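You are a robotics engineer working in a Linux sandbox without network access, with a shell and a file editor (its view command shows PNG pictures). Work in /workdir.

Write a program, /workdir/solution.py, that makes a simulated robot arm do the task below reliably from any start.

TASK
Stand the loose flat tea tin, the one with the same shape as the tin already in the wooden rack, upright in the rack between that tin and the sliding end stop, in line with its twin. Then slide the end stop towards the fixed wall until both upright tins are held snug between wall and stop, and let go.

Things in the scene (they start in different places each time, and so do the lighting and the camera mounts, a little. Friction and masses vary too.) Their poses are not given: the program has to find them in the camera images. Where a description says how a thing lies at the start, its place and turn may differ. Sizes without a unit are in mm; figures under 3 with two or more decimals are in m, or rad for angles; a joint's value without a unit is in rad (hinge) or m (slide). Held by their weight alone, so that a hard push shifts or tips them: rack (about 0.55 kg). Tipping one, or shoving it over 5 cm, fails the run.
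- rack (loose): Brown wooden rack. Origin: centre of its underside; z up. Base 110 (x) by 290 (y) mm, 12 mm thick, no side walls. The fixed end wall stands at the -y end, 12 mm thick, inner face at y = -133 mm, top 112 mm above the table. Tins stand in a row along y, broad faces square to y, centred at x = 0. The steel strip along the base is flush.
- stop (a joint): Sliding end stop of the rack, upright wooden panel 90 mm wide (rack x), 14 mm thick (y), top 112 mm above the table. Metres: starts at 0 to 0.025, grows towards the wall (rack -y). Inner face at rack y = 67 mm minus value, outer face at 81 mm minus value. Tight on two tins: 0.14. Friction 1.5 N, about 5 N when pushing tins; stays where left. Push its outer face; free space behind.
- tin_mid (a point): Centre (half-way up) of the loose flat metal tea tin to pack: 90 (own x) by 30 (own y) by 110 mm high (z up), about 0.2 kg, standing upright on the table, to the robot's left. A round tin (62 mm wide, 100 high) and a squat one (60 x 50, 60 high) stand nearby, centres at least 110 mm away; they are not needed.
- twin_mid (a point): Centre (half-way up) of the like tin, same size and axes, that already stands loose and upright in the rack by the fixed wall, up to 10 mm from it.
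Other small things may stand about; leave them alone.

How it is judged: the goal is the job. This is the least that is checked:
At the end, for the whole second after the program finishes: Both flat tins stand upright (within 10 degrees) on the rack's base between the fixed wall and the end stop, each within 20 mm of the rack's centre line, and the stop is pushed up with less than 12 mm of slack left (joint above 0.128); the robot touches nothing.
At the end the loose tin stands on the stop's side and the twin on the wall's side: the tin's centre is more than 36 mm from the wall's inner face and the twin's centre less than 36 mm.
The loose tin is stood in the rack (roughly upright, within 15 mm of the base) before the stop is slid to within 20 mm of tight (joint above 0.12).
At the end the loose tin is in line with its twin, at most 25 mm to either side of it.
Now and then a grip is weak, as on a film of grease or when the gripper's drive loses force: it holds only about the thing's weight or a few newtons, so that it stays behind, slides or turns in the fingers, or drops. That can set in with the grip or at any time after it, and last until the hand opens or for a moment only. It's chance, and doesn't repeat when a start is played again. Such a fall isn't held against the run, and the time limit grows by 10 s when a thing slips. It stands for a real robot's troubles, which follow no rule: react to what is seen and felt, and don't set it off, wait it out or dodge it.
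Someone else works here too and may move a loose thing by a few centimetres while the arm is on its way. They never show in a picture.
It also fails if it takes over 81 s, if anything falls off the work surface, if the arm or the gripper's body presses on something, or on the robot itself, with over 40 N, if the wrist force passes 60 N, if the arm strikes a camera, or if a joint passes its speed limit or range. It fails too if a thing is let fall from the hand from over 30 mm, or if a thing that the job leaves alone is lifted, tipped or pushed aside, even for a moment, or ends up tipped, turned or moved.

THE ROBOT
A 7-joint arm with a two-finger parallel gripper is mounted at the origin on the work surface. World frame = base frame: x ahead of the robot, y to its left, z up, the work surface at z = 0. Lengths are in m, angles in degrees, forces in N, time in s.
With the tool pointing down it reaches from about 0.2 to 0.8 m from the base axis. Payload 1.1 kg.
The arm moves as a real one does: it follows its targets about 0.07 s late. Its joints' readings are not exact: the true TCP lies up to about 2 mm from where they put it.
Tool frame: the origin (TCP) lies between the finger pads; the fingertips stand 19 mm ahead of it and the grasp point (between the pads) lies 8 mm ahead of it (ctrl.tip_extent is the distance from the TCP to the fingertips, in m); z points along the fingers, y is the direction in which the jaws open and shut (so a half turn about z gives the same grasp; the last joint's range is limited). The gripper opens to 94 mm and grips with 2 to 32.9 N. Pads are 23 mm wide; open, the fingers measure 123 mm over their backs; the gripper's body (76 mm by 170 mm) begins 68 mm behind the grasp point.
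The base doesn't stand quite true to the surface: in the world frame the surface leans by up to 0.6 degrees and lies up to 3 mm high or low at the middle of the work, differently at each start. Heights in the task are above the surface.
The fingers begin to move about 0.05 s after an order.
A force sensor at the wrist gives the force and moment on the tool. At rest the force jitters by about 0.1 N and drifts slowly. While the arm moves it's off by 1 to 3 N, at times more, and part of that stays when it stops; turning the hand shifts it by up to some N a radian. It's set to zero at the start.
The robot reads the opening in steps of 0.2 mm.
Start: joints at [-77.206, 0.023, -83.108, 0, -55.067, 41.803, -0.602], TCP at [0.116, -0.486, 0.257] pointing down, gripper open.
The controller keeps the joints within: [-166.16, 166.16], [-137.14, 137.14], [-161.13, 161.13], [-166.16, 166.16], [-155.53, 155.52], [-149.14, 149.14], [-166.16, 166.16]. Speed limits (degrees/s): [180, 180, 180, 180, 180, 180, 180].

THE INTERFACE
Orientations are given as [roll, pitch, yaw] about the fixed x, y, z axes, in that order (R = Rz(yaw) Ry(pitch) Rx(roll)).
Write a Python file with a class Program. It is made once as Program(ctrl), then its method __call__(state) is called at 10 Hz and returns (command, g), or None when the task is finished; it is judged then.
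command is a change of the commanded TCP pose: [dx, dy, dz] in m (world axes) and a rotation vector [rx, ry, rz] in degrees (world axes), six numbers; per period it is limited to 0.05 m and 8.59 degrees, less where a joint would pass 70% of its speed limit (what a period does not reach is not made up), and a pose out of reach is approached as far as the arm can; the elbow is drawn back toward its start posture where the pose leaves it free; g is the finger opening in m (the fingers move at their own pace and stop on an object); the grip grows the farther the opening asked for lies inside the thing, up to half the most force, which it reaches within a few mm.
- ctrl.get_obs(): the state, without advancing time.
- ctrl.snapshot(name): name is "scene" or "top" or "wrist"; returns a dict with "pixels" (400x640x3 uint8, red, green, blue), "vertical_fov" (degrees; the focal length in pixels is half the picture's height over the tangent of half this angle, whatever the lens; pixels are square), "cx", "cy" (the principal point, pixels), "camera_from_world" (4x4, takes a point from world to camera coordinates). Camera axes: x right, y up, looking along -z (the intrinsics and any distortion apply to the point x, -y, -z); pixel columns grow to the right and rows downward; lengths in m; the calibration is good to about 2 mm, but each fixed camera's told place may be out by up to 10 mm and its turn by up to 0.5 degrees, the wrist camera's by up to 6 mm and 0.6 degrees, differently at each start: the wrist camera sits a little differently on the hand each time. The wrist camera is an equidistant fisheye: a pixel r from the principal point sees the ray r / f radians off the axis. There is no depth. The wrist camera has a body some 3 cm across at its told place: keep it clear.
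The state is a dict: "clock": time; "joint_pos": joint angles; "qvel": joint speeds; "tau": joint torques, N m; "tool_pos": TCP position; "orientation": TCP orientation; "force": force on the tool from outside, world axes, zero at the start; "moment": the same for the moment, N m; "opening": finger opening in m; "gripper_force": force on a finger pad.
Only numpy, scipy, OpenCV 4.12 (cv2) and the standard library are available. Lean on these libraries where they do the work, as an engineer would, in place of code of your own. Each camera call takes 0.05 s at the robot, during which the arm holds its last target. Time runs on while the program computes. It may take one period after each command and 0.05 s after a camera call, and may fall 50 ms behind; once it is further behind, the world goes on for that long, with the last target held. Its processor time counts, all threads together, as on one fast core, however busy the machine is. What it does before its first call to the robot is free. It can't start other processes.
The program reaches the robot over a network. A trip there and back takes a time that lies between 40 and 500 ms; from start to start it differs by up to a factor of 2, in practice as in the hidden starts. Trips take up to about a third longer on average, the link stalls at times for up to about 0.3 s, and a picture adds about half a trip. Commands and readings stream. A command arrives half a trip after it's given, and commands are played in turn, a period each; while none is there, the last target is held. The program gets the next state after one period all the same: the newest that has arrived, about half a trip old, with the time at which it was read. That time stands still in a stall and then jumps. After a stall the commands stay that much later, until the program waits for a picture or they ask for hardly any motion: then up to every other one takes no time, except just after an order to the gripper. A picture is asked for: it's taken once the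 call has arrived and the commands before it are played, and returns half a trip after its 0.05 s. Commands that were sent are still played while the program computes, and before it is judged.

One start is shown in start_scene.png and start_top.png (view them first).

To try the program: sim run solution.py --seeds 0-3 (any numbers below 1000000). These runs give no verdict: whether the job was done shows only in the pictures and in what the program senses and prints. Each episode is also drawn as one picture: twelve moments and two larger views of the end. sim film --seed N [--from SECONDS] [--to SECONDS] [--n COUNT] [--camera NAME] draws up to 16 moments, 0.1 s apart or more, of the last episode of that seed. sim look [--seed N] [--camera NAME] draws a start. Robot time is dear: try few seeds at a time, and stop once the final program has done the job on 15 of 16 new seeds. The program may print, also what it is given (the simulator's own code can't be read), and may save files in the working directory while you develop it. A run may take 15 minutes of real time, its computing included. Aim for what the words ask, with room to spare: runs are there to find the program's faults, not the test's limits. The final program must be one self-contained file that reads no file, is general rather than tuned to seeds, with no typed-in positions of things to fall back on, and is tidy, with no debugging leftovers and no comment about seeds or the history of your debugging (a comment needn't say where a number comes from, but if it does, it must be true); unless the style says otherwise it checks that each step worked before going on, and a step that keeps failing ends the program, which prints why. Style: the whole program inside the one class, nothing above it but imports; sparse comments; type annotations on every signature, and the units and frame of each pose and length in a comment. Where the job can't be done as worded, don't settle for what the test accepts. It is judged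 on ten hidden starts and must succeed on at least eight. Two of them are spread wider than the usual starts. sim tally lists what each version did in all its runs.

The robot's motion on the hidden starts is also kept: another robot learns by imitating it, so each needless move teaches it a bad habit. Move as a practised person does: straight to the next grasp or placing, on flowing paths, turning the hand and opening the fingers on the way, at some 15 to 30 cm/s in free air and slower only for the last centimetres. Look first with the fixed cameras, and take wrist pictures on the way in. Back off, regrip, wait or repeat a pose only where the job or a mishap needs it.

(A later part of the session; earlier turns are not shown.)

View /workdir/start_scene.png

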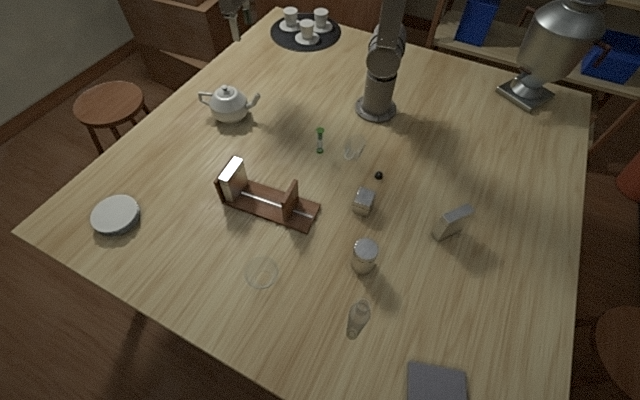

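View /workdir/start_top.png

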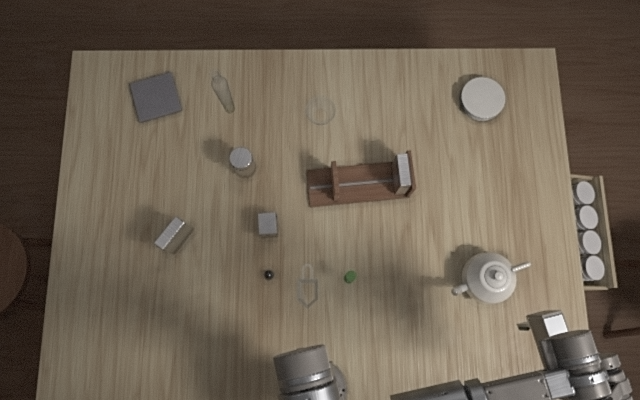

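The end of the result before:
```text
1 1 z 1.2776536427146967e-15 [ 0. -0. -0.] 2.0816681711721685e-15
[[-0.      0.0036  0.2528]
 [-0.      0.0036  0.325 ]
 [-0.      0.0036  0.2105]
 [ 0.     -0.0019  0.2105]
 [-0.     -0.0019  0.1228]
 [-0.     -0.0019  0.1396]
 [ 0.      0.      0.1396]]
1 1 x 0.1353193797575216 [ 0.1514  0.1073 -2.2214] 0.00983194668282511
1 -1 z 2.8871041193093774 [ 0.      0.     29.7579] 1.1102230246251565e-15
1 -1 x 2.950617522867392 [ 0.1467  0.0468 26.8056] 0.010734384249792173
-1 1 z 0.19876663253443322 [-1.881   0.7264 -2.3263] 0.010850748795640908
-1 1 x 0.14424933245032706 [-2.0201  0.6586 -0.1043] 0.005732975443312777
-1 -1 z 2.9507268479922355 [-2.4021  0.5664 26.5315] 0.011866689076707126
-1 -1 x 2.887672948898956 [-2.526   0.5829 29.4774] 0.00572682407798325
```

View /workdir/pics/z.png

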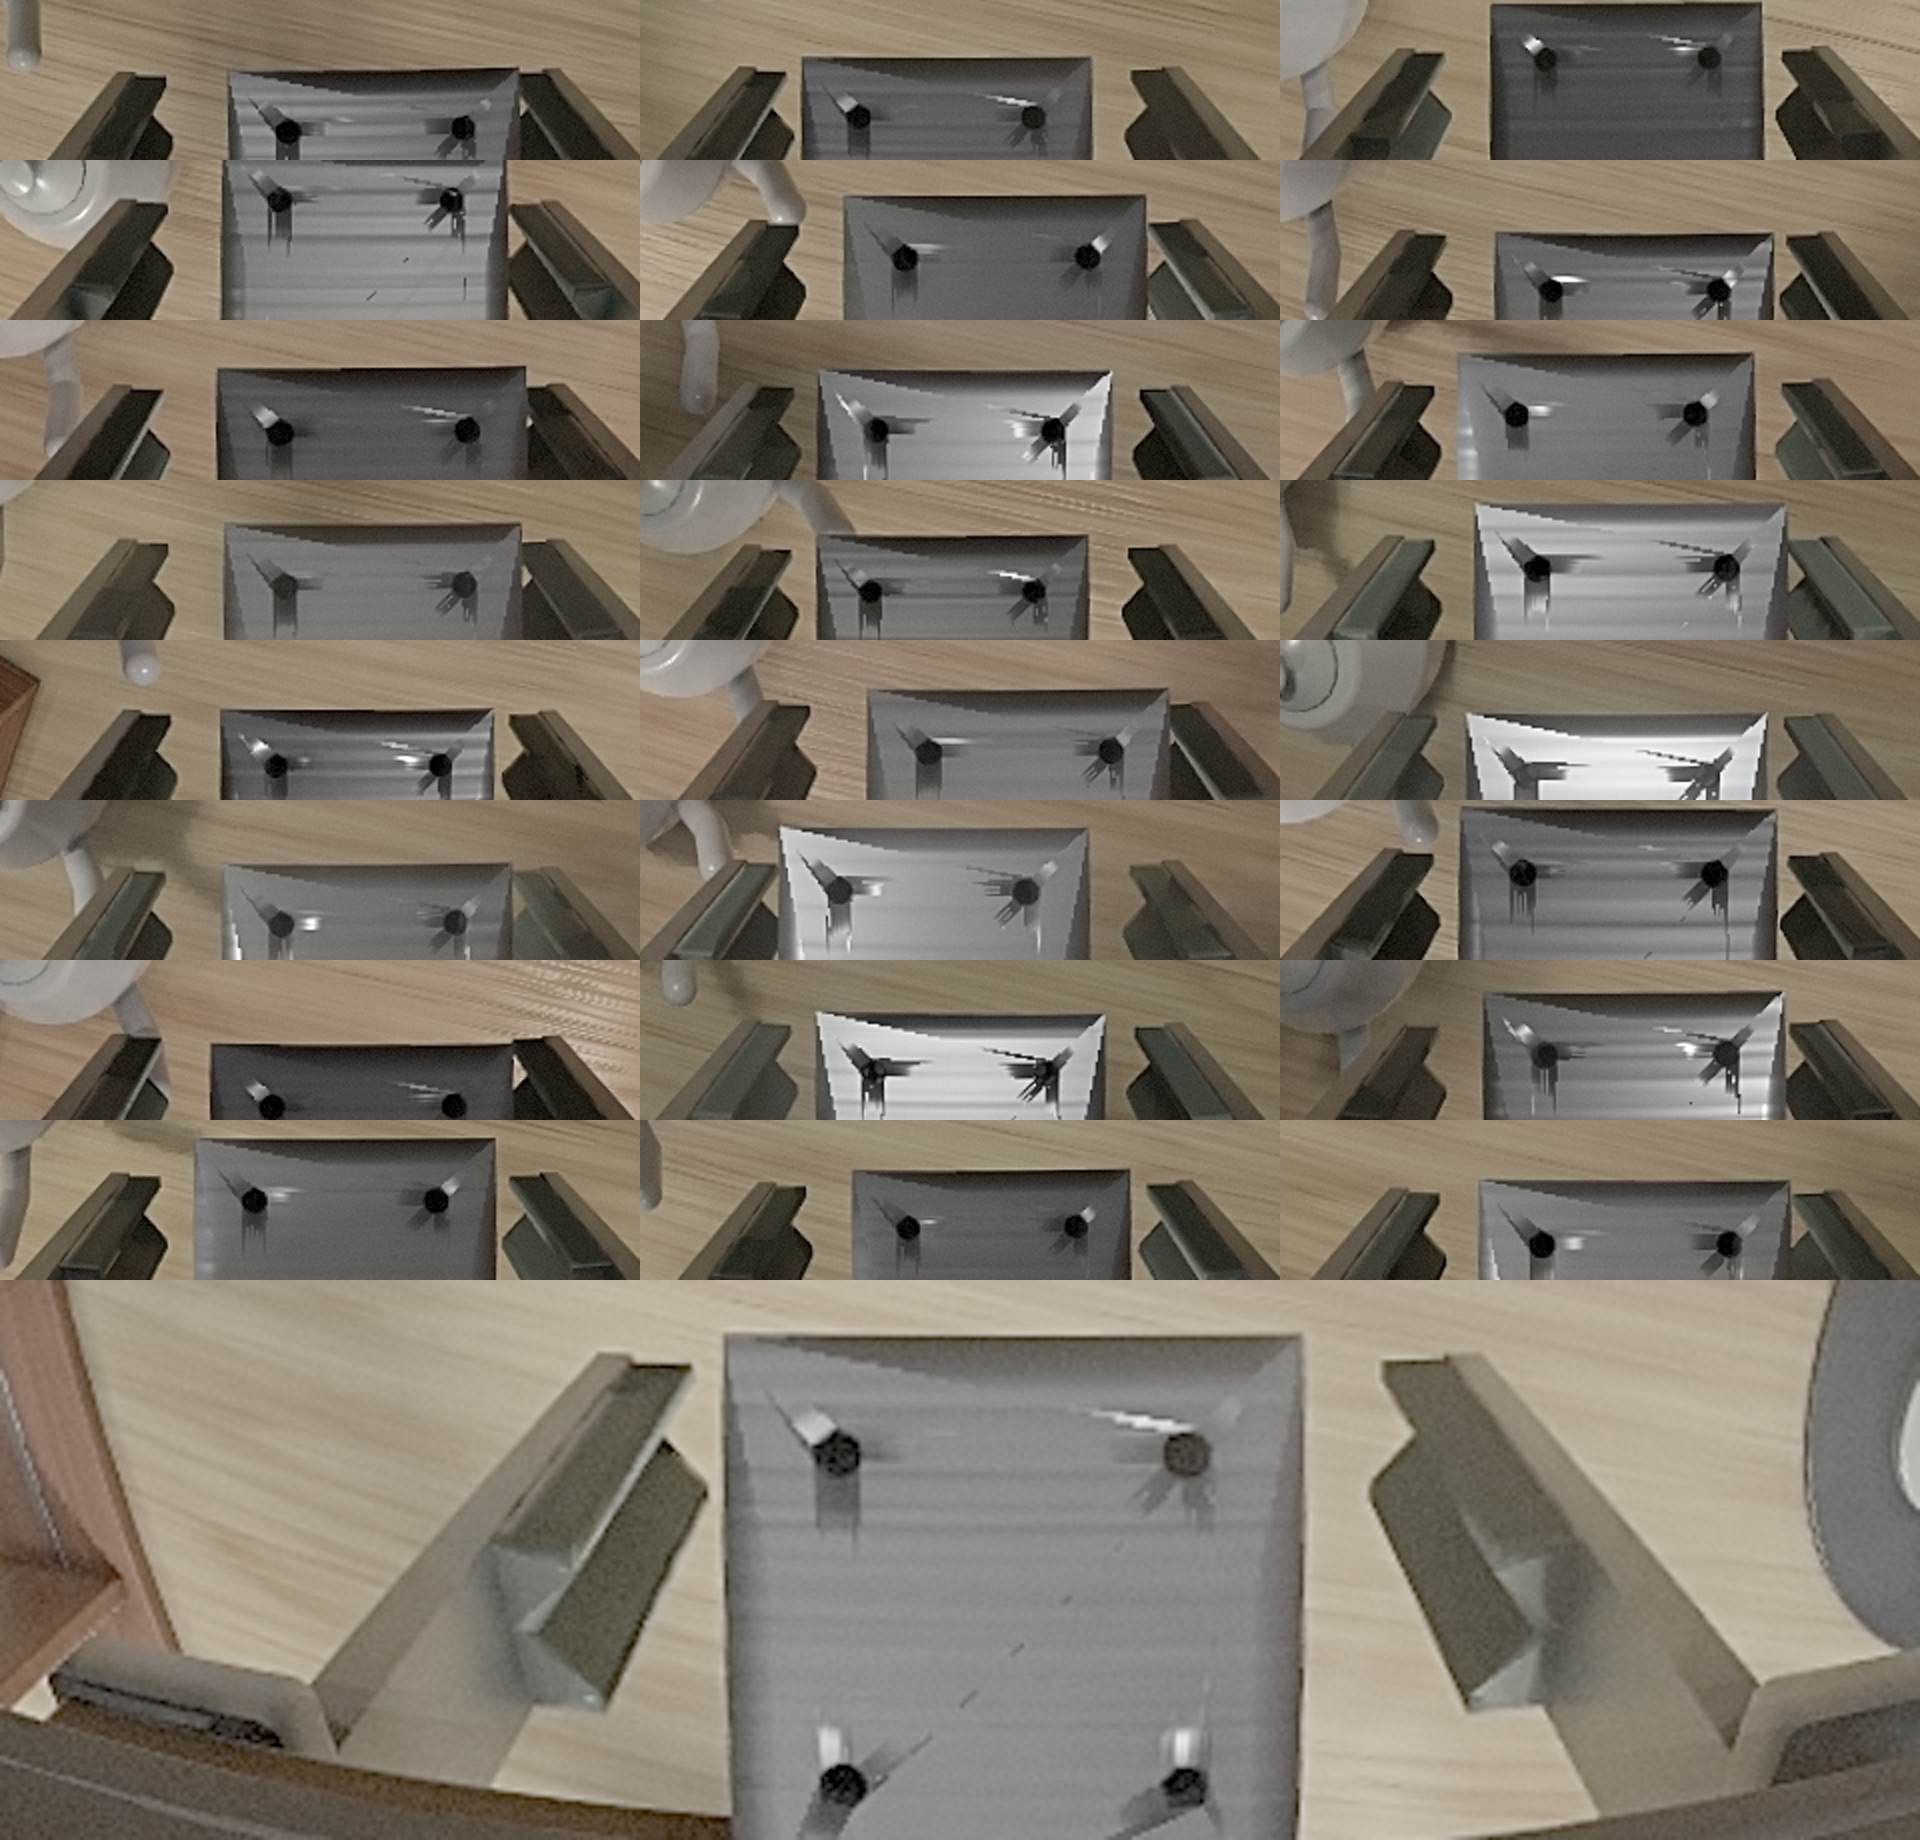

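```bash
cd /workdir; cat > solution.py <<'E'
import itertools
from typing import Any, Callable, Generator, Iterator, Optional, Sequence

import cv2
import numpy as np
from scipy import ndimage, optimize
from scipy.spatial.transform import Rotation


class Program:
    """Stands the loose flat tin in the rack beside its twin and slides the end stop up.

    Lengths are in m, angles in rad, forces in N, all in the world frame unless noted.
    A thing's pose is (x, y, z, yaw): the middle of a tin's top face, or the rack's origin.
    A hand pose is (x, y, z, yaw, pitch, roll) of the TCP; with zero angles the hand points
    down, its jaws move along y and its camera is on the +x side.
    """

    Step = tuple[np.ndarray, float]
    View = dict[str, Any]

    PERIOD = 0.1  # s
    DOWN = Rotation.from_euler("y", np.pi)

    # Things (m; rack frame for the rack's parts)
    TIN_LENGTH, TIN_THICK, TIN_HEIGHT = 0.090, 0.030, 0.110
    BASE_HALF_X, BASE_HALF_Y, BASE_TOP = 0.055, 0.145, 0.012
    WALL_Y, PANEL_TOP = -0.133, 0.112
    STOP_OPEN_Y, STOP_THICK = 0.081, 0.014

    # Hand (m, tool frame)
    FINGER_THICK, FINGER_HALF_WIDTH = 0.0145, 0.011
    GRIP_DEPTH = 0.030  # TCP below the tin's top
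    WIDE, RELEASE, GRIP = 0.066, 0.038, 0.016  # openings

    # Motion (m/s, m/s^2)
    FAST, MEDIUM, SLOW, CREEP = 0.30, 0.15, 0.05, 0.02
    ACCEL = 0.7

    def __init__(self, ctrl: Any) -> None:
        cv2.setNumThreads(1)
        self.ctrl = ctrl
        self.state = ctrl.get_obs()
        self.pose = self.measured_pose()  # commanded hand pose
        self.opening = float(self.state["opening"])  # commanded, m
        self.mount_error = np.zeros(3)  # true minus told wrist camera place, m, tool frame
        self.script = self.run()

    def __call__(self, state: dict[str, Any]) -> Optional[Step]:
        self.state = state
        try:
            return next(self.script, None)
        except RuntimeError as reason:
            print(f"Stopped: {reason}")
            return None

    # ---- The job ----

    def run(self) -> Iterator[Step]:
        top = self.look("top")
        rack = self.find_rack(top)
        tin = self.loose_tin(top, rack)
        self.calibrate_wrist()
        yield from self.move([(self.at(tin, -0.065, 0, 0.10), self.FAST, self.WIDE)])
        seen = self.loose_tin(self.look("wrist"), rack, tin)
        print("tin", tin.round(4), seen.round(4), self.mount_error.round(4))
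        tin = seen
        yield from self.move([(self.at(tin, 0, 0, 0.04), self.FAST, self.WIDE),
                              (self.at(tin, 0, 0, -self.GRIP_DEPTH), self.MEDIUM, self.WIDE)])
        self.opening = self.GRIP
        for _ in range(15):
            yield from self.hold(1)
            if self.state["gripper_force"] > 8:
                break
        carry = self.PANEL_TOP + 0.025 + self.TIN_HEIGHT - self.GRIP_DEPTH
        up = self.pose.copy()
        up[2] = carry + 0.01
        yield from self.move([(up, self.FAST, self.GRIP), (self.at(rack, -0.05, -0.05, carry), self.FAST, self.GRIP)], blend=0.03)
        view = self.look("wrist")
        if self.state["opening"] < 0.025:
            yield from self.hold(10)
            self.look("top"); self.look("scene"); self.look("wrist")
            raise RuntimeError("lost")
        seen = self.find_rack(view, rack)
        print("rack", rack.round(4), seen.round(4))
        rack = seen
        twin = min(self.find_tins(view, self.BASE_TOP + self.TIN_HEIGHT), key=lambda t: np.linalg.norm(self.local(rack, t)[:2] - [0, -0.115]))
        x, y, z = self.local(rack, twin)
        print("twin", x, y, z, twin[3] - rack[3])
        y += self.TIN_THICK + 0.026
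        z -= self.GRIP_DEPTH
        f0 = self.state["force"][2]
        yield from self.move([(self.at(rack, x, y, carry - 0.02), self.FAST, self.GRIP),
                              (self.at(rack, x, y, z + 0.008), self.MEDIUM, self.GRIP),
                              (self.at(rack, x, y, z - 0.002), self.CREEP, self.GRIP)], guard=lambda: self.state["force"][2] - f0 > 6)
        yield from self.hold(3)
        self.opening = self.RELEASE
        yield from self.hold(2)
        tilt = -0.14
        tight = self.WALL_Y + 2 * self.TIN_THICK + self.STOP_THICK + self.FINGER_THICK + 0.003
        yield from self.move([(self.at(rack, x, y, 0.17), self.FAST, self.RELEASE),
                              (self.at(rack, 0, 0.112, 0.17, tilt), self.FAST, 0.0),
                              (self.at(rack, 0, 0.112, 0.084, tilt), self.FAST, 0.0),
                              (self.at(rack, 0, y + 0.055, 0.084, tilt), self.MEDIUM, 0.0),
                              (self.at(rack, 0, tight + 0.008, 0.084, tilt), self.SLOW, 0.0),
                              (self.at(rack, 0, tight - 0.003, 0.084, tilt), self.CREEP, 0.0)], blend=0.025)
        yield from self.hold(3)
        yield from self.move([(self.at(rack, 0, tight + 0.02, 0.09, tilt), self.MEDIUM, 0.0),
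                              (self.at(rack, -0.05, tight + 0.0, 0.22), self.FAST, 0.0)])
        view = self.look("wrist")
        seen = self.find_rack(view, rack)
        print("end rack", self.local(rack, seen).round(4), seen[3] - rack[3])

    # ---- Frames ----

    @staticmethod
    def to_world(poses: np.ndarray, points: np.ndarray) -> np.ndarray:
        """World places (..., n, 3) of points (n, 3) in the frames of thing poses (..., 4)."""
        x, y, z, yaw = np.moveaxis(poses, -1, 0)[..., None]
        c, s = np.cos(yaw), np.sin(yaw)
        px, py, pz = points.T
        return np.stack([x + c * px - s * py, y + s * px + c * py, z + pz], axis=-1)

    @staticmethod
    def local(frame: np.ndarray, point: np.ndarray) -> np.ndarray:
        """A world point in the frame of a thing's pose."""
        return Rotation.from_euler("z", -frame[3]).apply(point[:3] - frame[:3])

    def at(self, frame: np.ndarray, x: float, y: float, z: float, roll: float = 0.0) -> np.ndarray:
        """The hand pose square to a thing, with the TCP at (x, y, z) in the thing's frame."""
        return np.r_[self.to_world(frame, np.array([[x, y, z]]))[0], frame[3], 0.0, roll]

    def attitude(self, pose: np.ndarray) -> Rotation:
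        return Rotation.from_euler("ZYX", pose[3:]) * self.DOWN

    def measured_attitude(self) -> Rotation:
        return Rotation.from_euler("xyz", self.state["orientation"], degrees=True)

    def measured_pose(self) -> np.ndarray:
        angles = (self.measured_attitude() * self.DOWN.inv()).as_euler("ZYX")
        return np.r_[self.state["tool_pos"], angles]

    # ---- Motion ----

    def step_to(self, pose: np.ndarray) -> Step:
        turn = self.attitude(pose) * self.attitude(self.pose).inv()
        command = np.r_[pose[:3] - self.pose[:3], turn.as_rotvec(degrees=True)]
        self.pose = pose
        return command, self.opening

    def hold(self, periods: int) -> Iterator[Step]:
        for _ in range(periods):
            yield np.zeros(6), self.opening

    def move(self, legs: Sequence[tuple[np.ndarray, float, float]], blend: float = 0.04,
             guard: Optional[Callable[[], bool]] = None) -> Generator[Step, None, bool]:
        """Follows legs of (hand pose, speed, opening), corners rounded over `blend` m.

        Returns False if the guard cut the move short.
        """
        corners = np.array([self.pose] + [leg[0] for leg in legs])
        weights = np.array([1, 1, 1, 0.25, 0.25, 0.25])  # m of path per m and per rad
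        lengths = np.linalg.norm(np.diff(corners, axis=0) * weights, axis=1) + 1e-6
        knots = np.r_[0, np.cumsum(lengths)]
        s = np.linspace(0, knots[-1], 400)
        path = np.column_stack([np.interp(s, knots, column) for column in corners.T])
        slopes = np.diff(corners, axis=0) / lengths[:, None]
        for i in range(1, len(legs)):
            reach = min(blend, lengths[i - 1] / 2, lengths[i] / 2)
            depth = np.clip(reach - np.abs(s - knots[i]), 0, None) ** 2 / (4 * reach)
            path += np.outer(depth, slopes[i] - slopes[i - 1])

        leg_of = np.clip(np.searchsorted(knots, s) - 1, 0, len(legs) - 1)
        bend = np.linalg.norm(np.gradient(np.gradient(path[:, :3], s, axis=0), s, axis=0), axis=1)
        cap = np.minimum(np.array([leg[1] for leg in legs])[leg_of] ** 2, self.ACCEL / (bend + 1e-6))
        cap[[0, -1]] = 0
        speed = np.sqrt(np.min(cap + 2 * self.ACCEL * np.abs(s[:, None] - s), axis=1))
        times = np.r_[0, np.cumsum(2 * np.diff(s) / (speed[1:] + speed[:-1]))]

        for t in np.linspace(0, times[-1], int(np.ceil(times[-1] / self.PERIOD)) + 1)[1:]:
            if guard is not None and guard():
                return False
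            self.opening = legs[leg_of[min(np.searchsorted(times, t), len(s) - 1)]][2]
            yield self.step_to(np.array([np.interp(t, times, column) for column in path.T]))
        return True

    # ---- Cameras ----

    def look(self, name: str) -> View:
        """Takes a picture, with maps of how much greyer and redder than the table it is."""
        shot = self.ctrl.snapshot(name)
        self.state = self.ctrl.get_obs()
        camera = np.linalg.inv(shot["camera_from_world"])
        pixels = shot["pixels"]
        logs = np.log(cv2.GaussianBlur(pixels.astype(np.float32), (0, 0), 0.8) + 4)
        grey, red = logs[..., 2] - logs[..., 0], logs[..., 0] - logs[..., 1]
        table = np.s_[20:200:4, 120:520:4] if name == "wrist" else np.s_[80:320:4, 160:480:4]
        view = {
            "fisheye": name == "wrist",
            "focal": pixels.shape[0] / 2 / np.tan(np.radians(shot["vertical_fov"]) / 2),
            "centre": np.array([shot["cx"], shot["cy"]]),
            "axes": camera[:3, :3] * [1, -1, -1],  # columns: right, down, ahead
            "origin": camera[:3, 3],
            "light": logs.mean(axis=2),
            "grey": grey - np.median(grey[table]),
            "red": red - np.median(red[table]),
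        }
        if name == "wrist":
            view["origin"] = view["origin"] + self.measured_attitude().apply(self.mount_error)
        return view

    @staticmethod
    def project(view: View, points: np.ndarray) -> np.ndarray:
        """Pixels (column, row) of world points."""
        rays = (points - view["origin"]) @ view["axes"]
        off_axis = np.hypot(rays[..., :1], rays[..., 1:2]) + 1e-9
        ahead = rays[..., 2:]
        radius = np.arctan2(off_axis, ahead) if view["fisheye"] else off_axis / ahead
        return view["centre"] + view["focal"] * radius * rays[..., :2] / off_axis

    @staticmethod
    def unproject(view: View, pixels: np.ndarray, height: float) -> np.ndarray:
        """World (x, y) where the pixels' rays meet the level plane at a height."""
        offsets = (pixels - view["centre"]) / view["focal"]
        radius = np.linalg.norm(offsets, axis=1) + 1e-9
        ahead = radius / np.tan(radius) if view["fisheye"] else np.ones_like(radius)
        rays = np.column_stack([offsets, ahead]) @ view["axes"].T
        along = (height - view["origin"][2]) / np.minimum(rays[:, 2:], -1e-3)
        return view["origin"][:2] + along * rays[:, :2]

    def contrast(self, view: View, field: str, points: np.ndarray) -> np.ndarray:
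        """Mean fall of a map across an outline; points (..., 2n, 3) are n inside, then n outside."""
        pixels = np.moveaxis(self.project(view, points), -1, 0)[::-1]
        values = ndimage.map_coordinates(view[field], pixels, order=1, cval=np.nan)
        inside, outside = np.split(values, 2, axis=-1)
        return np.nan_to_num(inside - outside).mean(axis=-1)

    @staticmethod
    def straddle(edges: Sequence[tuple], margin: float) -> np.ndarray:
        """Points `margin` m inside, then outside, edges of (start, end, outward normal, count)."""
        points = np.vstack([np.linspace(a, b, n + 2)[1:-1] for a, b, _, n in edges])
        normals = np.vstack([np.tile(normal, (n, 1)) for _, _, normal, n in edges])
        return np.vstack([points - margin * normals, points + margin * normals])

    @staticmethod
    def climb(score: Callable[[np.ndarray], float], start: np.ndarray,
              steps: np.ndarray) -> tuple[np.ndarray, float]:
        """The nearby maximum of a score; each row of `steps` is a direction free to vary."""
        count = len(steps)
        options = {"initial_simplex": np.eye(count + 1, count, -1), "xatol": 0.05, "fatol": 1.0, "maxfev": 150}
        best = optimize.minimize(lambda u: -score(start + u @ steps), np.zeros(count),
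                                 method="Nelder-Mead", options=options)
        return start + best.x @ steps, -best.fun

    def fit(self, view: View, field: str, edges: Sequence[tuple],
            guess: np.ndarray) -> tuple[np.ndarray, float]:
        """A thing's pose refined on its outline, and the contrast there.

        Only the wrist camera is near enough to tell height from size.
        """
        pixel = np.linalg.norm(view["origin"] - guess[:3]) / view["focal"]  # m
        points = self.straddle(edges, 1.5 * pixel)
        sight = (view["origin"] - guess[:3]) / (view["origin"][2] - guess[2])
        steps = np.array([[pixel, 0, 0, 0], [0, pixel, 0, 0], [0, 0, 0, 0.02], [*(0.003 * sight), 0]])
        return self.climb(lambda pose: self.contrast(view, field, self.to_world(pose, points)),
                          guess, steps if view["fisheye"] else steps[:3])

    def rectangles(self, view: View, mask: np.ndarray, height: float) -> Iterator[tuple[np.ndarray, np.ndarray]]:
        """Pose (x along the long side) and size of each blob's box on the plane at a height."""
        mask = cv2.morphologyEx(mask.astype(np.uint8), cv2.MORPH_OPEN, np.ones((3, 3), np.uint8))
        for contour in cv2.findContours(mask, cv2.RETR_EXTERNAL, cv2.CHAIN_APPROX_SIMPLE)[0]:
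            if cv2.contourArea(contour) > 60:
                outline = self.unproject(view, contour[:, 0].astype(float), height)
                centre, size, degrees = cv2.minAreaRect(outline.astype(np.float32))
                yaw = np.radians(degrees + 90 * (size[0] < size[1]))
                yaw = (yaw + np.pi / 2) % np.pi - np.pi / 2
                yield np.array([*centre, height, yaw]), np.sort(size)[::-1]

    def calibrate_wrist(self) -> None:
        """Finds the wrist camera's true place from where it sees the open fingertips."""
        view = self.look("wrist")
        x, tip, pad = -self.FINGER_HALF_WIDTH, self.ctrl.tip_extent, self.state["opening"] / 2
        edges = []
        for side in (-1, 1):
            face, back = side * pad, side * (pad + self.FINGER_THICK)
            edges += [((x, back, tip), (x, back, tip - 0.025), (-0.7, 0.7 * side, 0), 8),
                      ((x, back, tip), (x, face, tip), (-1, 0, 0), 8),
                      ((x + 0.001, face, tip), (x + 0.001, face, tip - 0.012), (0.7, -0.7 * side, 0), 5)]
        points = self.straddle(edges, 0.0008)
        tool = self.measured_attitude().as_matrix()

        def darkness(error: np.ndarray) -> np.ndarray:
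            seen = (points - error[..., None, :]) @ tool.T + self.state["tool_pos"]
            return -self.contrast(view, "light", seen)

        span = np.arange(-0.008, 0.0081, 0.001)
        grid = np.array(list(itertools.product(span, span, span[::2])))
        self.mount_error, self.cal_score = self.climb(darkness, grid[np.argmax(darkness(grid))], 0.001 * np.eye(3))

    def find_tins(self, view: View, height: float, size: tuple[float, float] = (0.09, 0.03)) -> list[np.ndarray]:
        """Poses of the grey, level faces of a size (long, short) at about a height."""
        a, b = np.array(size) / 2
        edges = [((-a, k * b, 0), (a, k * b, 0), (0, k, 0), 16) for k in (-1, 1)]
        edges += [((k * a, -b, 0), (k * a, b, 0), (k, 0, 0), 8) for k in (-1, 1)]
        found: list[np.ndarray] = []
        for level in (0.2, 0.27, 0.14):
            for guess, seen in self.rectangles(view, view["grey"] > level, height):
                known = any(np.linalg.norm(guess[:2] - pose[:2]) < 0.02 for pose in found)
                if not known and np.all(np.abs(seen - size) < (0.012, 0.009)):
                    pose, score = self.fit(view, "grey", edges, guess)
                    self.scores.append(round(score, 3))
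                    if score > 0.1:
                        found.append(pose)
        return found
    scores = []

    def loose_tin(self, view: View, rack: np.ndarray, near: Optional[np.ndarray] = None) -> np.ndarray:
        tins = [t for t in self.find_tins(view, self.TIN_HEIGHT) if np.linalg.norm(self.local(rack, t)[:2] - [0, -0.115]) > 0.06]
        if not tins:
            raise RuntimeError("no tin")
        return tins[0]

    def rack_edges(self, view: View, rack: np.ndarray) -> list[tuple]:
        """The rack's outline against the table as this camera sees it, rack frame."""
        eye = self.local(rack, view["origin"])
        a, b = self.BASE_HALF_X, self.BASE_HALF_Y
        edges = []
        for k in (-1, 1):
            z = 0.0 if k * eye[0] > a else self.BASE_TOP
            edges.append(((k * a, -b, z), (k * a, b, z), (k, 0, 0), 20))
            z = 0.0 if k * eye[1] > b else self.BASE_TOP if k > 0 else self.PANEL_TOP
            edges.append(((-a, k * b, z), (a, k * b, z), (0, k, 0), 12))
        return edges

    def find_rack(self, view: View, near: Optional[np.ndarray] = None) -> np.ndarray:
        if near is None:
            boxes = self.rectangles(view, cv2.morphologyEx((view["red"] > 0.09).astype(np.uint8), cv2.MORPH_CLOSE, np.ones((5, 5), np.uint8)), self.BASE_TOP)
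            near, size = min(boxes, key=lambda box: np.abs(box[1] - (0.3, 0.12)).sum())
            near = np.r_[near[:2], 0, near[3] % np.pi - np.pi / 2]
        rack = near
        for pitch, margin in ((0.012, 0.012), (0.003, 0.004)):
            span = np.arange(-5, 6)
            grid = rack + np.array(list(itertools.product(span * pitch, span * pitch, [0], span[2:-2] * pitch * 7)))
            points = self.straddle(self.rack_edges(view, rack), margin)[::2]
            rack = grid[np.argmax(self.contrast(view, "red", self.to_world(grid, points)))]
        rack, score = self.fit(view, "red", self.rack_edges(view, rack), rack)
        self.scores.append(round(score, 3))
        return rack
E
cat > dev/off.py <<'E'
import sys,pickle,time,numpy as np,cv2
sys.path.insert(0,'/workdir')
from solution import Program
np.set_printoptions(precision=4,suppress=True,linewidth=200)
class C:
    tip_extent=.019
    def __init__(s,d): s.d=d
    def get_obs(s): return s.d['state']
    def snapshot(s,n): return s.d[n]
def draw(P,im,v,pose,edges,k=1,col=(255,255,0)):
    for q in P.project(v,P.to_world(pose,P.straddle(edges,0))): cv2.circle(im,tuple(int(round(x)) for x in (q+.5)*k-.5),1,col,-1)
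def rect(a,b): return [((-a,k*b,0),(a,k*b,0),(0,k,0),10) for k in(-1,1)]+[((k*a,-b,0),(k*a,b,0),(k,0,0),4) for k in (-1,1)]
if __name__=='__main__':
  ims=[];E=[]
  for k in range(24):
    d=pickle.load(open(f'data/start_{k:03d}.pkl','rb'));P=Program(C(d));P.scores=[]
    t=time.time();v=P.look('top');r=P.find_rack(v);t1=time.time();ts=P.find_tins(v,.11);t2=time.time();P.calibrate_wrist();t3=time.time()
    tw=[P.local(r,x) for x in P.find_tins(v,.122) if np.linalg.norm(P.local(r,x)[:2])<.14]
    print(k,r,P.loose_tin(v,r),len(ts),tw,np.array(P.scores[:3]),P.mount_error*1e3,round(P.cal_score,2),'%.3f %.3f %.3f'%(t1-t,t2-t1,t3-t2));E.append(P.mount_error)
    im=cv2.resize(d['top']['pixels'],None,fx=2,fy=2);draw(P,im,v,r,P.rack_edges(v,r),2)
    for x in ts: draw(P,im,v,x,rect(.045,.015),2,(0,0,255))
    ims.append(im[200:560,300:940])
  print(np.mean(E,0),np.std(E,0))
  cv2.imwrite('pics/z.png',np.vstack([np.hstack(ims[i:i+3]) for i in range(0,12,3)])[:,:,::-1])
E
python3 dev/off.py
```

View /workdir/pics/z.png

```text
0 [ 0.5356 -0.1767  0.     -0.2945] [0.6161 0.2786 0.11   0.9143] 2 [array([ 0.0017, -0.1121,  0.122 ])] [0.078 0.215 0.124] [-3.7155  2.8051  3.6488] 0.64 0.043 0.016 0.062
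1 [ 0.5333 -0.2135  0.      0.2681] [ 0.5312  0.0713  0.11   -0.4567] 2 [array([-0.0025, -0.1089,  0.122 ])] [0.095 0.133 0.222] [-3.4142 -4.2666  1.3081] 0.64 0.030 0.032 0.057
2 [ 0.5524 -0.2457  0.     -0.2562] [ 0.628   0.1246  0.11   -0.0322] 2 [array([-0.0029, -0.1118,  0.122 ])] [0.076 0.235 0.157] [-0.0091 -0.3279 -4.003 ] 0.6 0.032 0.028 0.052
3 [ 0.2731  0.8063  0.     -1.5761] [ 0.4787  0.4176  0.11   -0.1028] 2 [] [0.072 0.169 0.187] [ 2.9447  1.8916 -2.9076] 0.57 0.028 0.015 0.056
4 [1.0582 0.4055 0.     0.0021] [ 0.569  -0.3884  0.11    0.0606] 2 [] [0.046 0.192 0.169] [-0.2561  1.0883  3.9564] 0.71 0.031 0.019 0.053
5 [ 0.634  -0.1632  0.     -0.2541] [0.6256 0.1778 0.11   0.0029] 2 [] [0.066 0.077 0.151] [-5.1688  0.8461  0.1311] 0.66 0.030 0.039 0.052
6 [ 0.5249 -0.1894  0.     -0.0683] [ 0.5566  0.0847  0.11   -0.4231] 2 [] [0.05  0.194 0.139] [0.0124 2.3603 8.3852] 0.73 0.032 0.021 0.052
7 [ 0.5275 -0.0214  0.      0.1667] [ 0.6107  0.2341  0.11   -0.0337] 2 [] [0.063 0.193 0.169] [-6.0156  0.254  -6.2986] 0.54 0.032 0.017 0.052
8 [ 0.2608  0.8035  0.     -1.564 ] [ 0.5376  0.0659  0.11   -0.6669] 2 [] [0.042 0.177 0.187] [-0.84   -0.2977  2.9161] 0.56 0.032 0.027 0.051
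9 [ 0.5226 -0.1658  0.      0.1703] [ 0.4974  0.2294  0.11   -0.8592] 2 [array([ 0.0019, -0.109 ,  0.122 ])] [0.084 0.017 0.211] [-0.5883  3.3009  2.1532] 0.46 0.031 0.024 0.050
10 [ 0.566  -0.1632  0.     -0.2169] [ 0.4449  0.2388  0.11   -0.1965] 2 [array([-0.0036, -0.1107,  0.122 ])] [0.074 0.035 0.142] [-4.7794 -3.9653 -3.4949] 0.65 0.031 0.026 0.052
11 [ 0.4476 -0.0468  0.     -0.2004] [ 0.6831  0.0614  0.11   -0.3289] 2 [] [0.075 0.09  0.199] [-0.3832 -0.1805  1.1943] 0.3 0.030 0.039 0.051
12 [ 0.4015 -0.2012  0.     -0.2782] [0.5352 0.2558 0.11   0.1571] 2 [] [0.069 0.034 0.236] [-6.3336  2.3107 -2.5099] 0.65 0.032 0.028 0.052
13 [0.2742 0.8153 0.     1.5695] [ 0.5471  0.1136  0.11   -0.9615] 2 [] [0.047 0.148 0.175] [-0.7848  4.2152  3.3564] 0.46 0.031 0.016 0.053
14 [ 0.5989 -0.1542  0.     -0.0863] [ 0.5303  0.2958  0.11   -0.8437] 2 [array([-0.0057, -0.1113,  0.122 ])] [0.092 0.126 0.228] [-5.7528 -0.6507 -0.4653] 0.25 0.030 0.016 0.051
15 [ 0.5032 -0.2536  0.      0.2226] [0.4822 0.4286 0.11   0.02  ] 2 [array([-0.0008, -0.1125,  0.122 ])] [0.059 0.026 0.159] [-2.8398  2.15    2.6877] 0.29 0.031 0.027 0.052
16 [-0.0858  0.7918  0.     -0.1983] [ 0.4575  0.2672  0.11   -0.0918] 2 [] [0.002 0.028 0.16 ] [ 0.1595 -5.1982  4.4047] 0.31 0.029 0.024 0.055
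17 [ 0.5707 -0.112   0.     -0.0855] [ 0.4315  0.104   0.11   -0.5278] 2 [] [0.046 0.028 0.13 ] [ 2.3936 -0.4165  3.6271] 0.66 0.031 0.028 0.053
18 [ 0.4396 -0.1704  0.     -0.2425] [0.5665 0.2502 0.11   0.3207] 2 [] [0.054 0.236 0.178] [-3.773   0.7909  5.9986] 0.89 0.031 0.019 0.054
19 [ 0.5341 -0.2029  0.     -0.2532] [0.628  0.2781 0.11   0.3071] 2 [array([-0.0013, -0.1125,  0.122 ])] [0.079 0.028 0.209] [-3.6575 -2.734  -2.5294] 0.32 0.030 0.027 0.052
20 [ 0.5868 -0.205   0.      0.0108] [ 0.1977  0.4746  0.11   -0.5989] 3 [] [0.061 0.034 0.107] [-0.7558  0.5578  2.5814] 0.33 0.032 0.034 0.050
21 [ 0.622  -0.2055  0.     -0.2427] [0.4919 0.2982 0.11   0.2464] 2 [array([ 0.0032, -0.1124,  0.122 ])] [0.075 0.025 0.138] [1.1642 1.1913 2.0785] 0.66 0.032 0.025 0.051
22 [ 0.5452 -0.1665  0.      0.0897] [ 0.4404  0.0586  0.11   -0.4706] 2 [array([ 0.0033, -0.11  ,  0.122 ])] [0.086 0.031 0.14 ] [-2.8073  1.8609 -0.7942] 0.6 0.032 0.025 0.051
23 [ 1.0528 -0.6618  0.     -0.013 ] [ 0.4653  0.2557  0.11   -0.5949] 2 [] [0.02  0.03  0.163] [-2.4894  1.6453  4.9682] 0.47 0.034 0.025 0.053
[-0.002   0.0004  0.0013] [0.0026 0.0023 0.0035]
```

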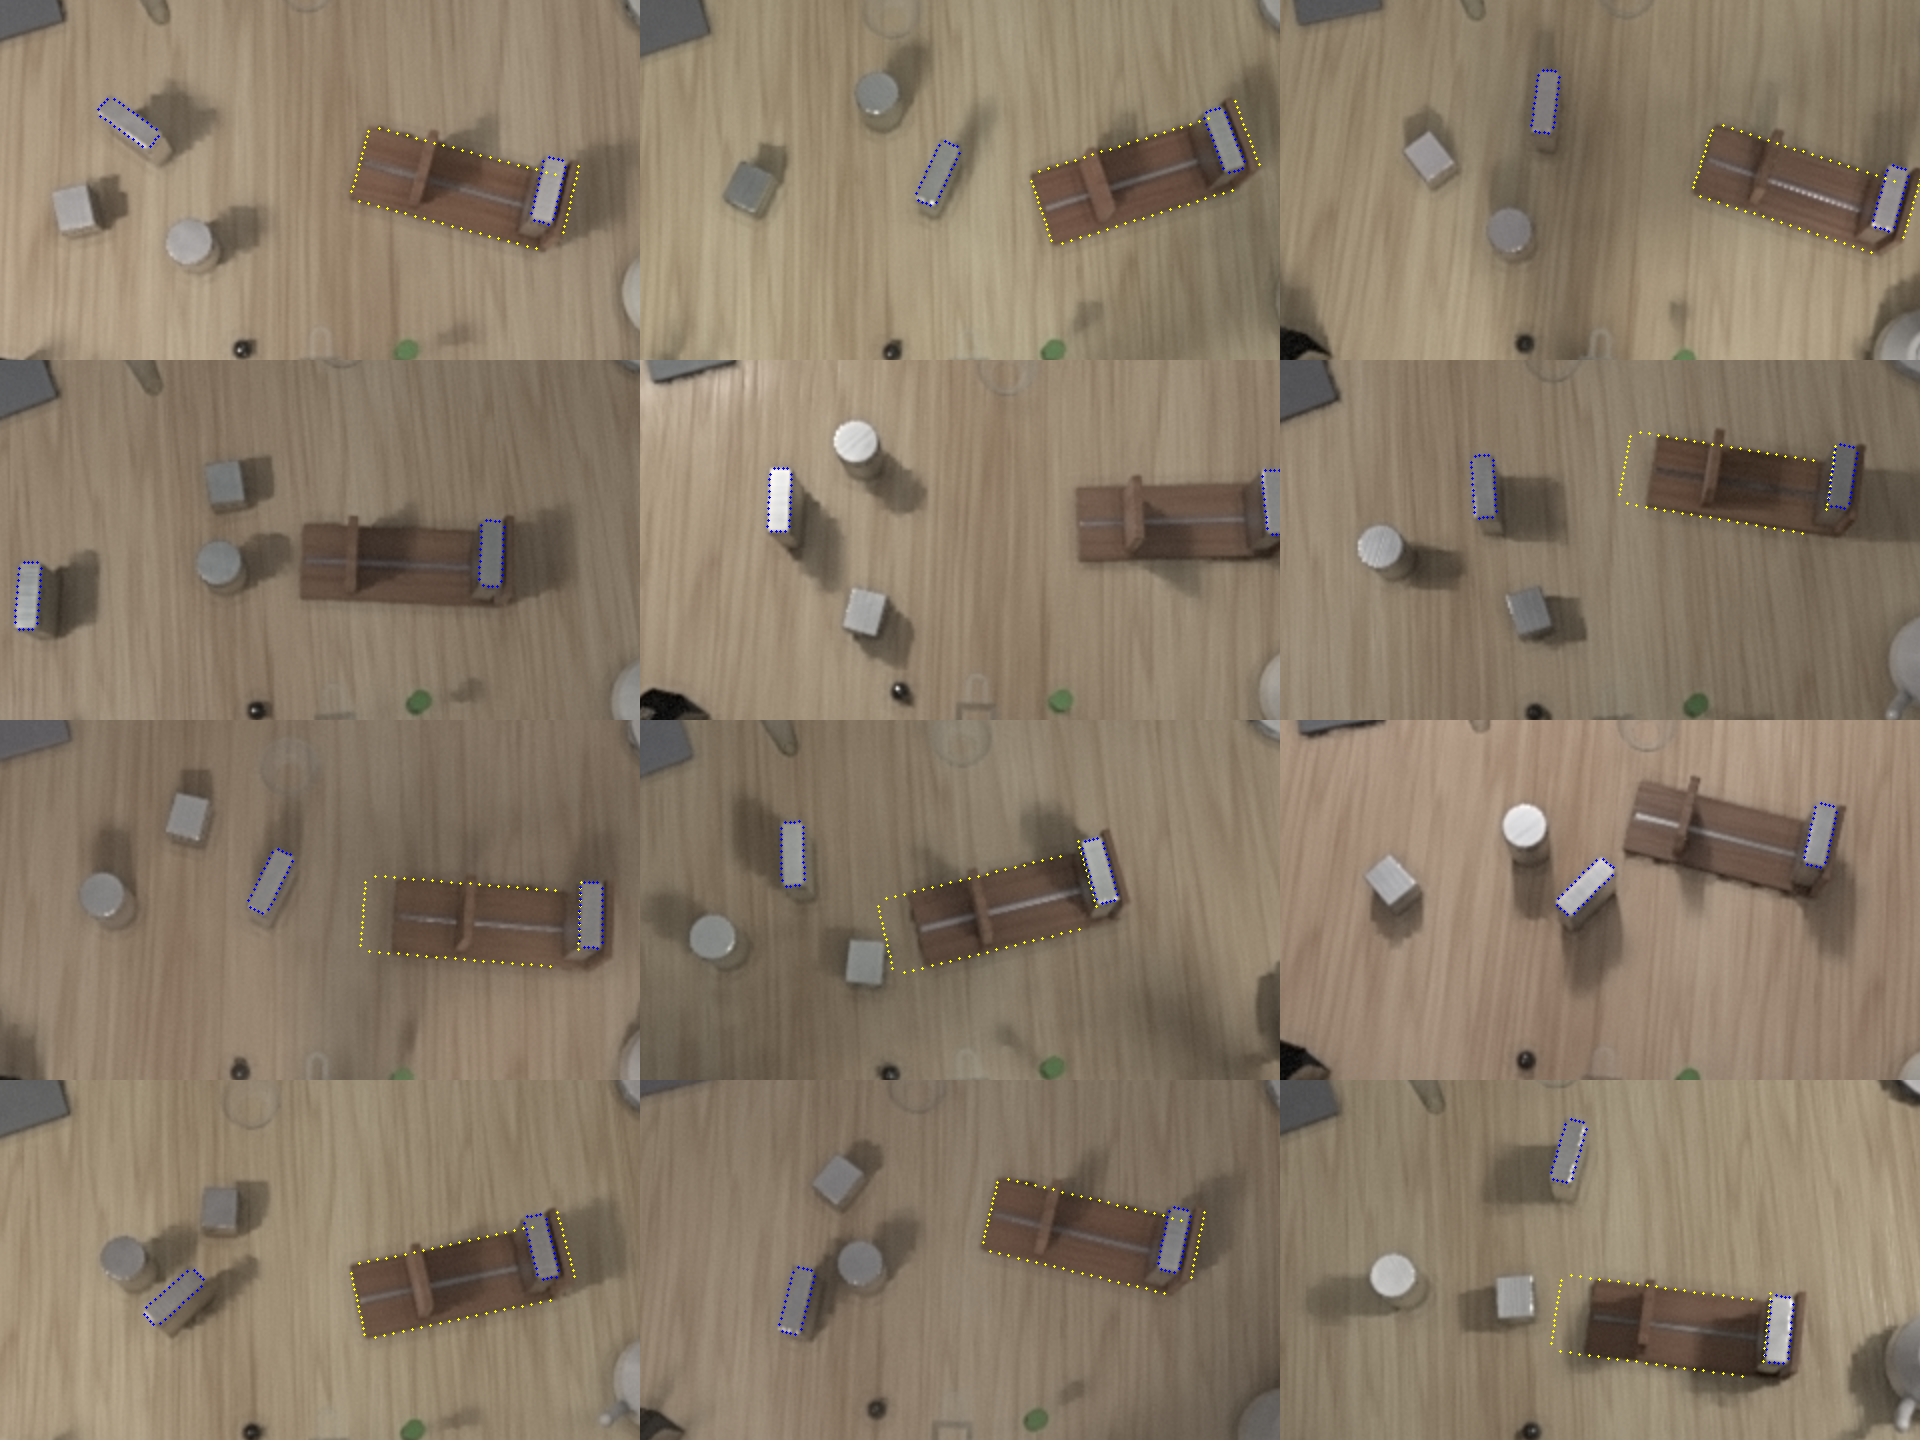

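```bash
cd /workdir; python3 - <<'E'
s=open('solution.py').read()
a=s.index("    def find_rack(")
s=s[:a]+'''    def find_rack(self, view: View, guesses: Sequence[np.ndarray]) -> np.ndarray:
        """The rack's pose, searched for within some 6 cm and 15 degrees of each guess."""
        def search(guess: np.ndarray, pitch: float, reach: int) -> tuple[np.ndarray, float]:
            span = pitch * np.arange(-reach, reach + 1)
            grid = guess + np.array(list(itertools.product(span, span, [0], 7 * pitch * np.arange(-3, 4))))
            points = self.straddle(self.rack_edges(view, guess), pitch)[::2]
            scores = self.contrast(view, "red", self.to_world(grid, points))
            return grid[np.argmax(scores)], scores.max()

        rack = max((search(guess, 0.012, 5) for guess in guesses), key=lambda found: found[1])[0]
        rack = search(rack, 0.003, 4)[0]
        rack, score = self.fit(view, "red", self.rack_edges(view, rack), rack)
        self.scores.append(round(score, 3))
        return rack

    def survey(self, view: View) -> tuple[np.ndarray, np.ndarray]:
        tins = self.find_tins(view, self.TIN_HEIGHT)
        guesses = [np.r_[self.to_world(tin, np.array([[0, 0.113 * k, 0]]))[0, :2], 0, tin[3] + np.pi * (k < 0)] for tin in tins for k in (1, -1)]
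        rack = self.find_rack(view, guesses)
        return rack, self.loose_tin(view, rack)
'''
s=s.replace('''            "light": logs.mean(axis=2),
            "grey": grey - np.median(grey[table]),
            "red": red - np.median(red[table]),
''','''            "light": light,
            "grey": np.clip(grey - np.median(grey[table]), 0, None) * (light > np.median(light[table]) - 1.0),
            "red": np.clip(red - np.median(red[table]), 0, 0.2),
''').replace('''        table = np.s_''','''        light = logs.mean(axis=2)
        table = np.s_''')
s=s.replace('''        top = self.look("top")
        rack = self.find_rack(top)
        tin = self.loose_tin(top, rack)
''','''        rack, tin = self.survey(self.look("top"))
''').replace("self.find_rack(view, rack)","self.find_rack(view, [rack])")
open('solution.py','w').write(s)
s=open('dev/off.py').read()
s=s.replace("r=P.find_rack(v);","r=P.survey(v)[0];").replace("P.scores[:3]","[x for x in P.scores[:5]]")
open('dev/off.py','w').write(s)
E
python3 dev/off.py
cat > dev/logger.py <<'E'

_Base = Program
class Program(_Base):
    def __init__(self, ctrl):
        import glob
        outer=self; self._log=[]; self._pics=[]
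        class C:
            tip_extent=ctrl.tip_extent
            def get_obs(s): return ctrl.get_obs()
            def snapshot(s,n):
                r=ctrl.snapshot(n); outer._pics.append((n,r,ctrl.get_obs(),outer.pose.copy())); return r
        super().__init__(C())
    def _save(self):
        import pickle
        q=open('/workdir/data/queue').read().split()
        open('/workdir/data/queue','w').write(' '.join(q[1:]))
        pickle.dump((self._log,self._pics),open(f'/workdir/data/run_{q[0]}.pkl','wb'))
    def __call__(self,state):
        try: o=super().__call__(state)
        except Exception:
            import traceback; print(traceback.format_exc()); o=None
        self._log.append((state,self.pose.copy(),self.opening))
        if o is None: self._save()
        return o
E
cat > dev/go.sh <<'E'
#!/bin/bash
# usage: go.sh first last [extra.py]
cd /workdir; cat solution.py $3 dev/logger.py > dev/logged.py
for s in $(seq $1 $2); do echo $s > data/queue; sim run dev/logged.py --seeds $s | grep -v "^1 run"; done
E
chmod +x dev/go.sh
```

```text
0 [ 0.5354 -0.1767  0.     -0.2955] [0.6161 0.2786 0.11   0.9143] 2 [array([ 0.0023, -0.1113,  0.122 ])] [0.08  0.178 0.124 0.078 0.08 ] [-3.7155  2.8051  3.6488] 0.64 0.111 0.031 0.051
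1 [ 0.5333 -0.2135  0.      0.2683] [ 0.5312  0.0713  0.11   -0.4567] 2 [array([-0.0011, -0.1083,  0.122 ])] [0.133 0.194 0.075 0.057 0.095] [-3.4142 -4.2666  1.3081] 0.64 0.135 0.037 0.040
2 [ 0.5526 -0.2456  0.     -0.2555] [ 0.628   0.1247  0.11   -0.0325] 2 [array([-0.0028, -0.1114,  0.122 ])] [0.198 0.157 0.018 0.076 0.198] [-0.0091 -0.3279 -4.003 ] 0.6 0.081 0.021 0.046
3 [ 0.4937 -0.0923  0.     -0.134 ] [ 0.4787  0.4176  0.11   -0.1028] 2 [array([-0.0021, -0.1127,  0.122 ])] [0.169 0.181 0.059 0.169 0.181] [ 2.9447  1.8916 -2.9076] 0.57 0.064 0.012 0.045
4 [ 0.5623 -0.2726  0.      0.037 ] [0.557  0.2914 0.11   0.0213] 2 [array([ 0.0001, -0.1117,  0.122 ])] [0.185 0.169 0.065 0.185 0.169] [-0.2561  1.0883  3.9564] 0.71 0.061 0.013 0.041
5 [ 0.6235 -0.2043  0.     -0.2493] [0.6256 0.1778 0.11   0.0041] 2 [array([ 0.0013, -0.1151,  0.122 ])] [0.151 0.175 0.031 0.086 0.151] [-5.1688  0.8461  0.1311] 0.66 0.091 0.029 0.039
6 [ 0.5213 -0.2346  0.     -0.0744] [ 0.5566  0.0847  0.11   -0.423 ] 2 [array([ 0.0015, -0.1121,  0.122 ])] [0.181 0.139 0.057 0.181 0.139] [0.0124 2.3603 8.3852] 0.73 0.066 0.013 0.038
7 [ 0.5352 -0.0666  0.      0.1695] [ 0.6106  0.2341  0.11   -0.0336] 2 [array([-0.0021, -0.1141,  0.122 ])] [0.185 0.169 0.068 0.185 0.169] [-6.0156  0.254  -6.2986] 0.54 0.062 0.012 0.051
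8 [ 0.6538 -0.1293  0.     -0.1577] [ 0.5376  0.0659  0.11   -0.6705] 2 [array([ 0.0019, -0.1171,  0.122 ])] [0.177 0.182 0.058 0.051 0.177] [-0.84   -0.2977  2.9161] 0.56 0.087 0.024 0.051
9 [ 0.5226 -0.166   0.      0.17  ] [ 0.4975  0.2297  0.11   -0.8558] 2 [array([ 0.0027, -0.1082,  0.122 ])] [0.175 0.126 0.083 0.175 0.126] [-0.5883  3.3009  2.1532] 0.46 0.067 0.014 0.052
10 [ 0.5661 -0.1632  0.     -0.2156] [ 0.4449  0.2388  0.11   -0.1965] 2 [array([-0.0038, -0.1101,  0.122 ])] [0.037 0.142 0.185 0.074 0.037] [-4.7794 -3.9653 -3.4949] 0.65 0.110 0.030 0.054
11 [ 0.4384 -0.0937  0.     -0.1956] [ 0.6831  0.0614  0.11   -0.3285] 2 [array([-0.0039, -0.1127,  0.122 ])] [0.186 0.135 0.032 0.092 0.186] [-0.3832 -0.1805  1.1943] 0.3 0.111 0.029 0.054
12 [ 0.3901 -0.2411  0.     -0.2789] [0.5352 0.2558 0.11   0.1571] 2 [array([ 0.0001, -0.1155,  0.122 ])] [0.05  0.185 0.137 0.081 0.05 ] [-6.3336  2.3107 -2.5099] 0.65 0.103 0.027 0.056
13 [ 0.7076 -0.0908  0.     -0.1422] [ 0.5471  0.1136  0.11   -0.9615] 2 [array([ 0.0027, -0.1126,  0.122 ])] [0.148 0.169 0.042 0.051 0.148] [-0.7848  4.2152  3.3564] 0.46 0.103 0.026 0.055
14 [ 0.5989 -0.1541  0.     -0.0881] [ 0.5303  0.2958  0.11   -0.8437] 2 [array([-0.0046, -0.1103,  0.122 ])] [0.126 0.184 0.092 0.126 0.184] [-5.7528 -0.6507 -0.4653] 0.25 0.086 0.017 0.052
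15 [ 0.5032 -0.2535  0.      0.2243] [0.4822 0.4286 0.11   0.02  ] 2 [array([ 0.002 , -0.1126,  0.122 ])] [0.029 0.159 0.19  0.059 0.029] [-2.8398  2.15    2.6877] 0.29 0.106 0.029 0.054
16 [ 0.5957 -0.1673  0.     -0.2745] [ 0.4575  0.2673  0.11   -0.0912] 2 [array([-0.001 , -0.1128,  0.122 ])] [0.028 0.16  0.198 0.048 0.028] [ 0.1595 -5.1982  4.4047] 0.31 0.098 0.025 0.054
17 [ 0.567  -0.1583  0.     -0.08  ] [ 0.4315  0.104   0.11   -0.5278] 2 [array([-0.0019, -0.1121,  0.122 ])] [0.028 0.13  0.15  0.057 0.028] [ 2.3936 -0.4165  3.6271] 0.66 0.116 0.033 0.054
18 [ 0.4283 -0.2157  0.     -0.2455] [0.5664 0.2502 0.11   0.3185] 2 [array([-0.0045, -0.1117,  0.122 ])] [0.215 0.177 0.054 0.215 0.177] [-3.773   0.7909  5.9986] 0.89 0.083 0.018 0.054
19 [ 0.5341 -0.2029  0.     -0.2531] [0.628  0.2781 0.11   0.3071] 2 [array([-0.0011, -0.1119,  0.122 ])] [0.028 0.193 0.128 0.079 0.028] [-3.6575 -2.734  -2.5294] 0.32 0.103 0.027 0.050
20 [ 0.5872 -0.2454  0.      0.0113] [ 0.5038  0.2204  0.11   -0.4056] 2 [array([-0.0047, -0.1158,  0.122 ])] [0.055 0.157 0.143 0.072 0.055] [-0.7558  0.5578  2.5814] 0.33 0.105 0.028 0.054
21 [ 0.622  -0.2053  0.     -0.2414] [0.4919 0.2982 0.11   0.2466] 2 [array([ 0.0045, -0.1121,  0.122 ])] [0.039 0.138 0.155 0.075 0.039] [1.1642 1.1913 2.0785] 0.66 0.105 0.026 0.051
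22 [ 0.5453 -0.1667  0.      0.0893] [ 0.4404  0.0586  0.11   -0.4706] 2 [array([ 0.0037, -0.1089,  0.122 ])] [0.067 0.14  0.177 0.086 0.067] [-2.8073  1.8609 -0.7942] 0.6 0.117 0.032 0.052
23 [ 0.6261 -0.1773  0.     -0.2405] [ 0.4651  0.256   0.11   -0.5958] 2 [array([ 0.0036, -0.1155,  0.122 ])] [0.059 0.163 0.189 0.062 0.059] [-2.4894  1.6453  4.9682] 0.47 0.121 0.034 0.052
[-0.002   0.0004  0.0013] [0.0026 0.0023 0.0035]
```

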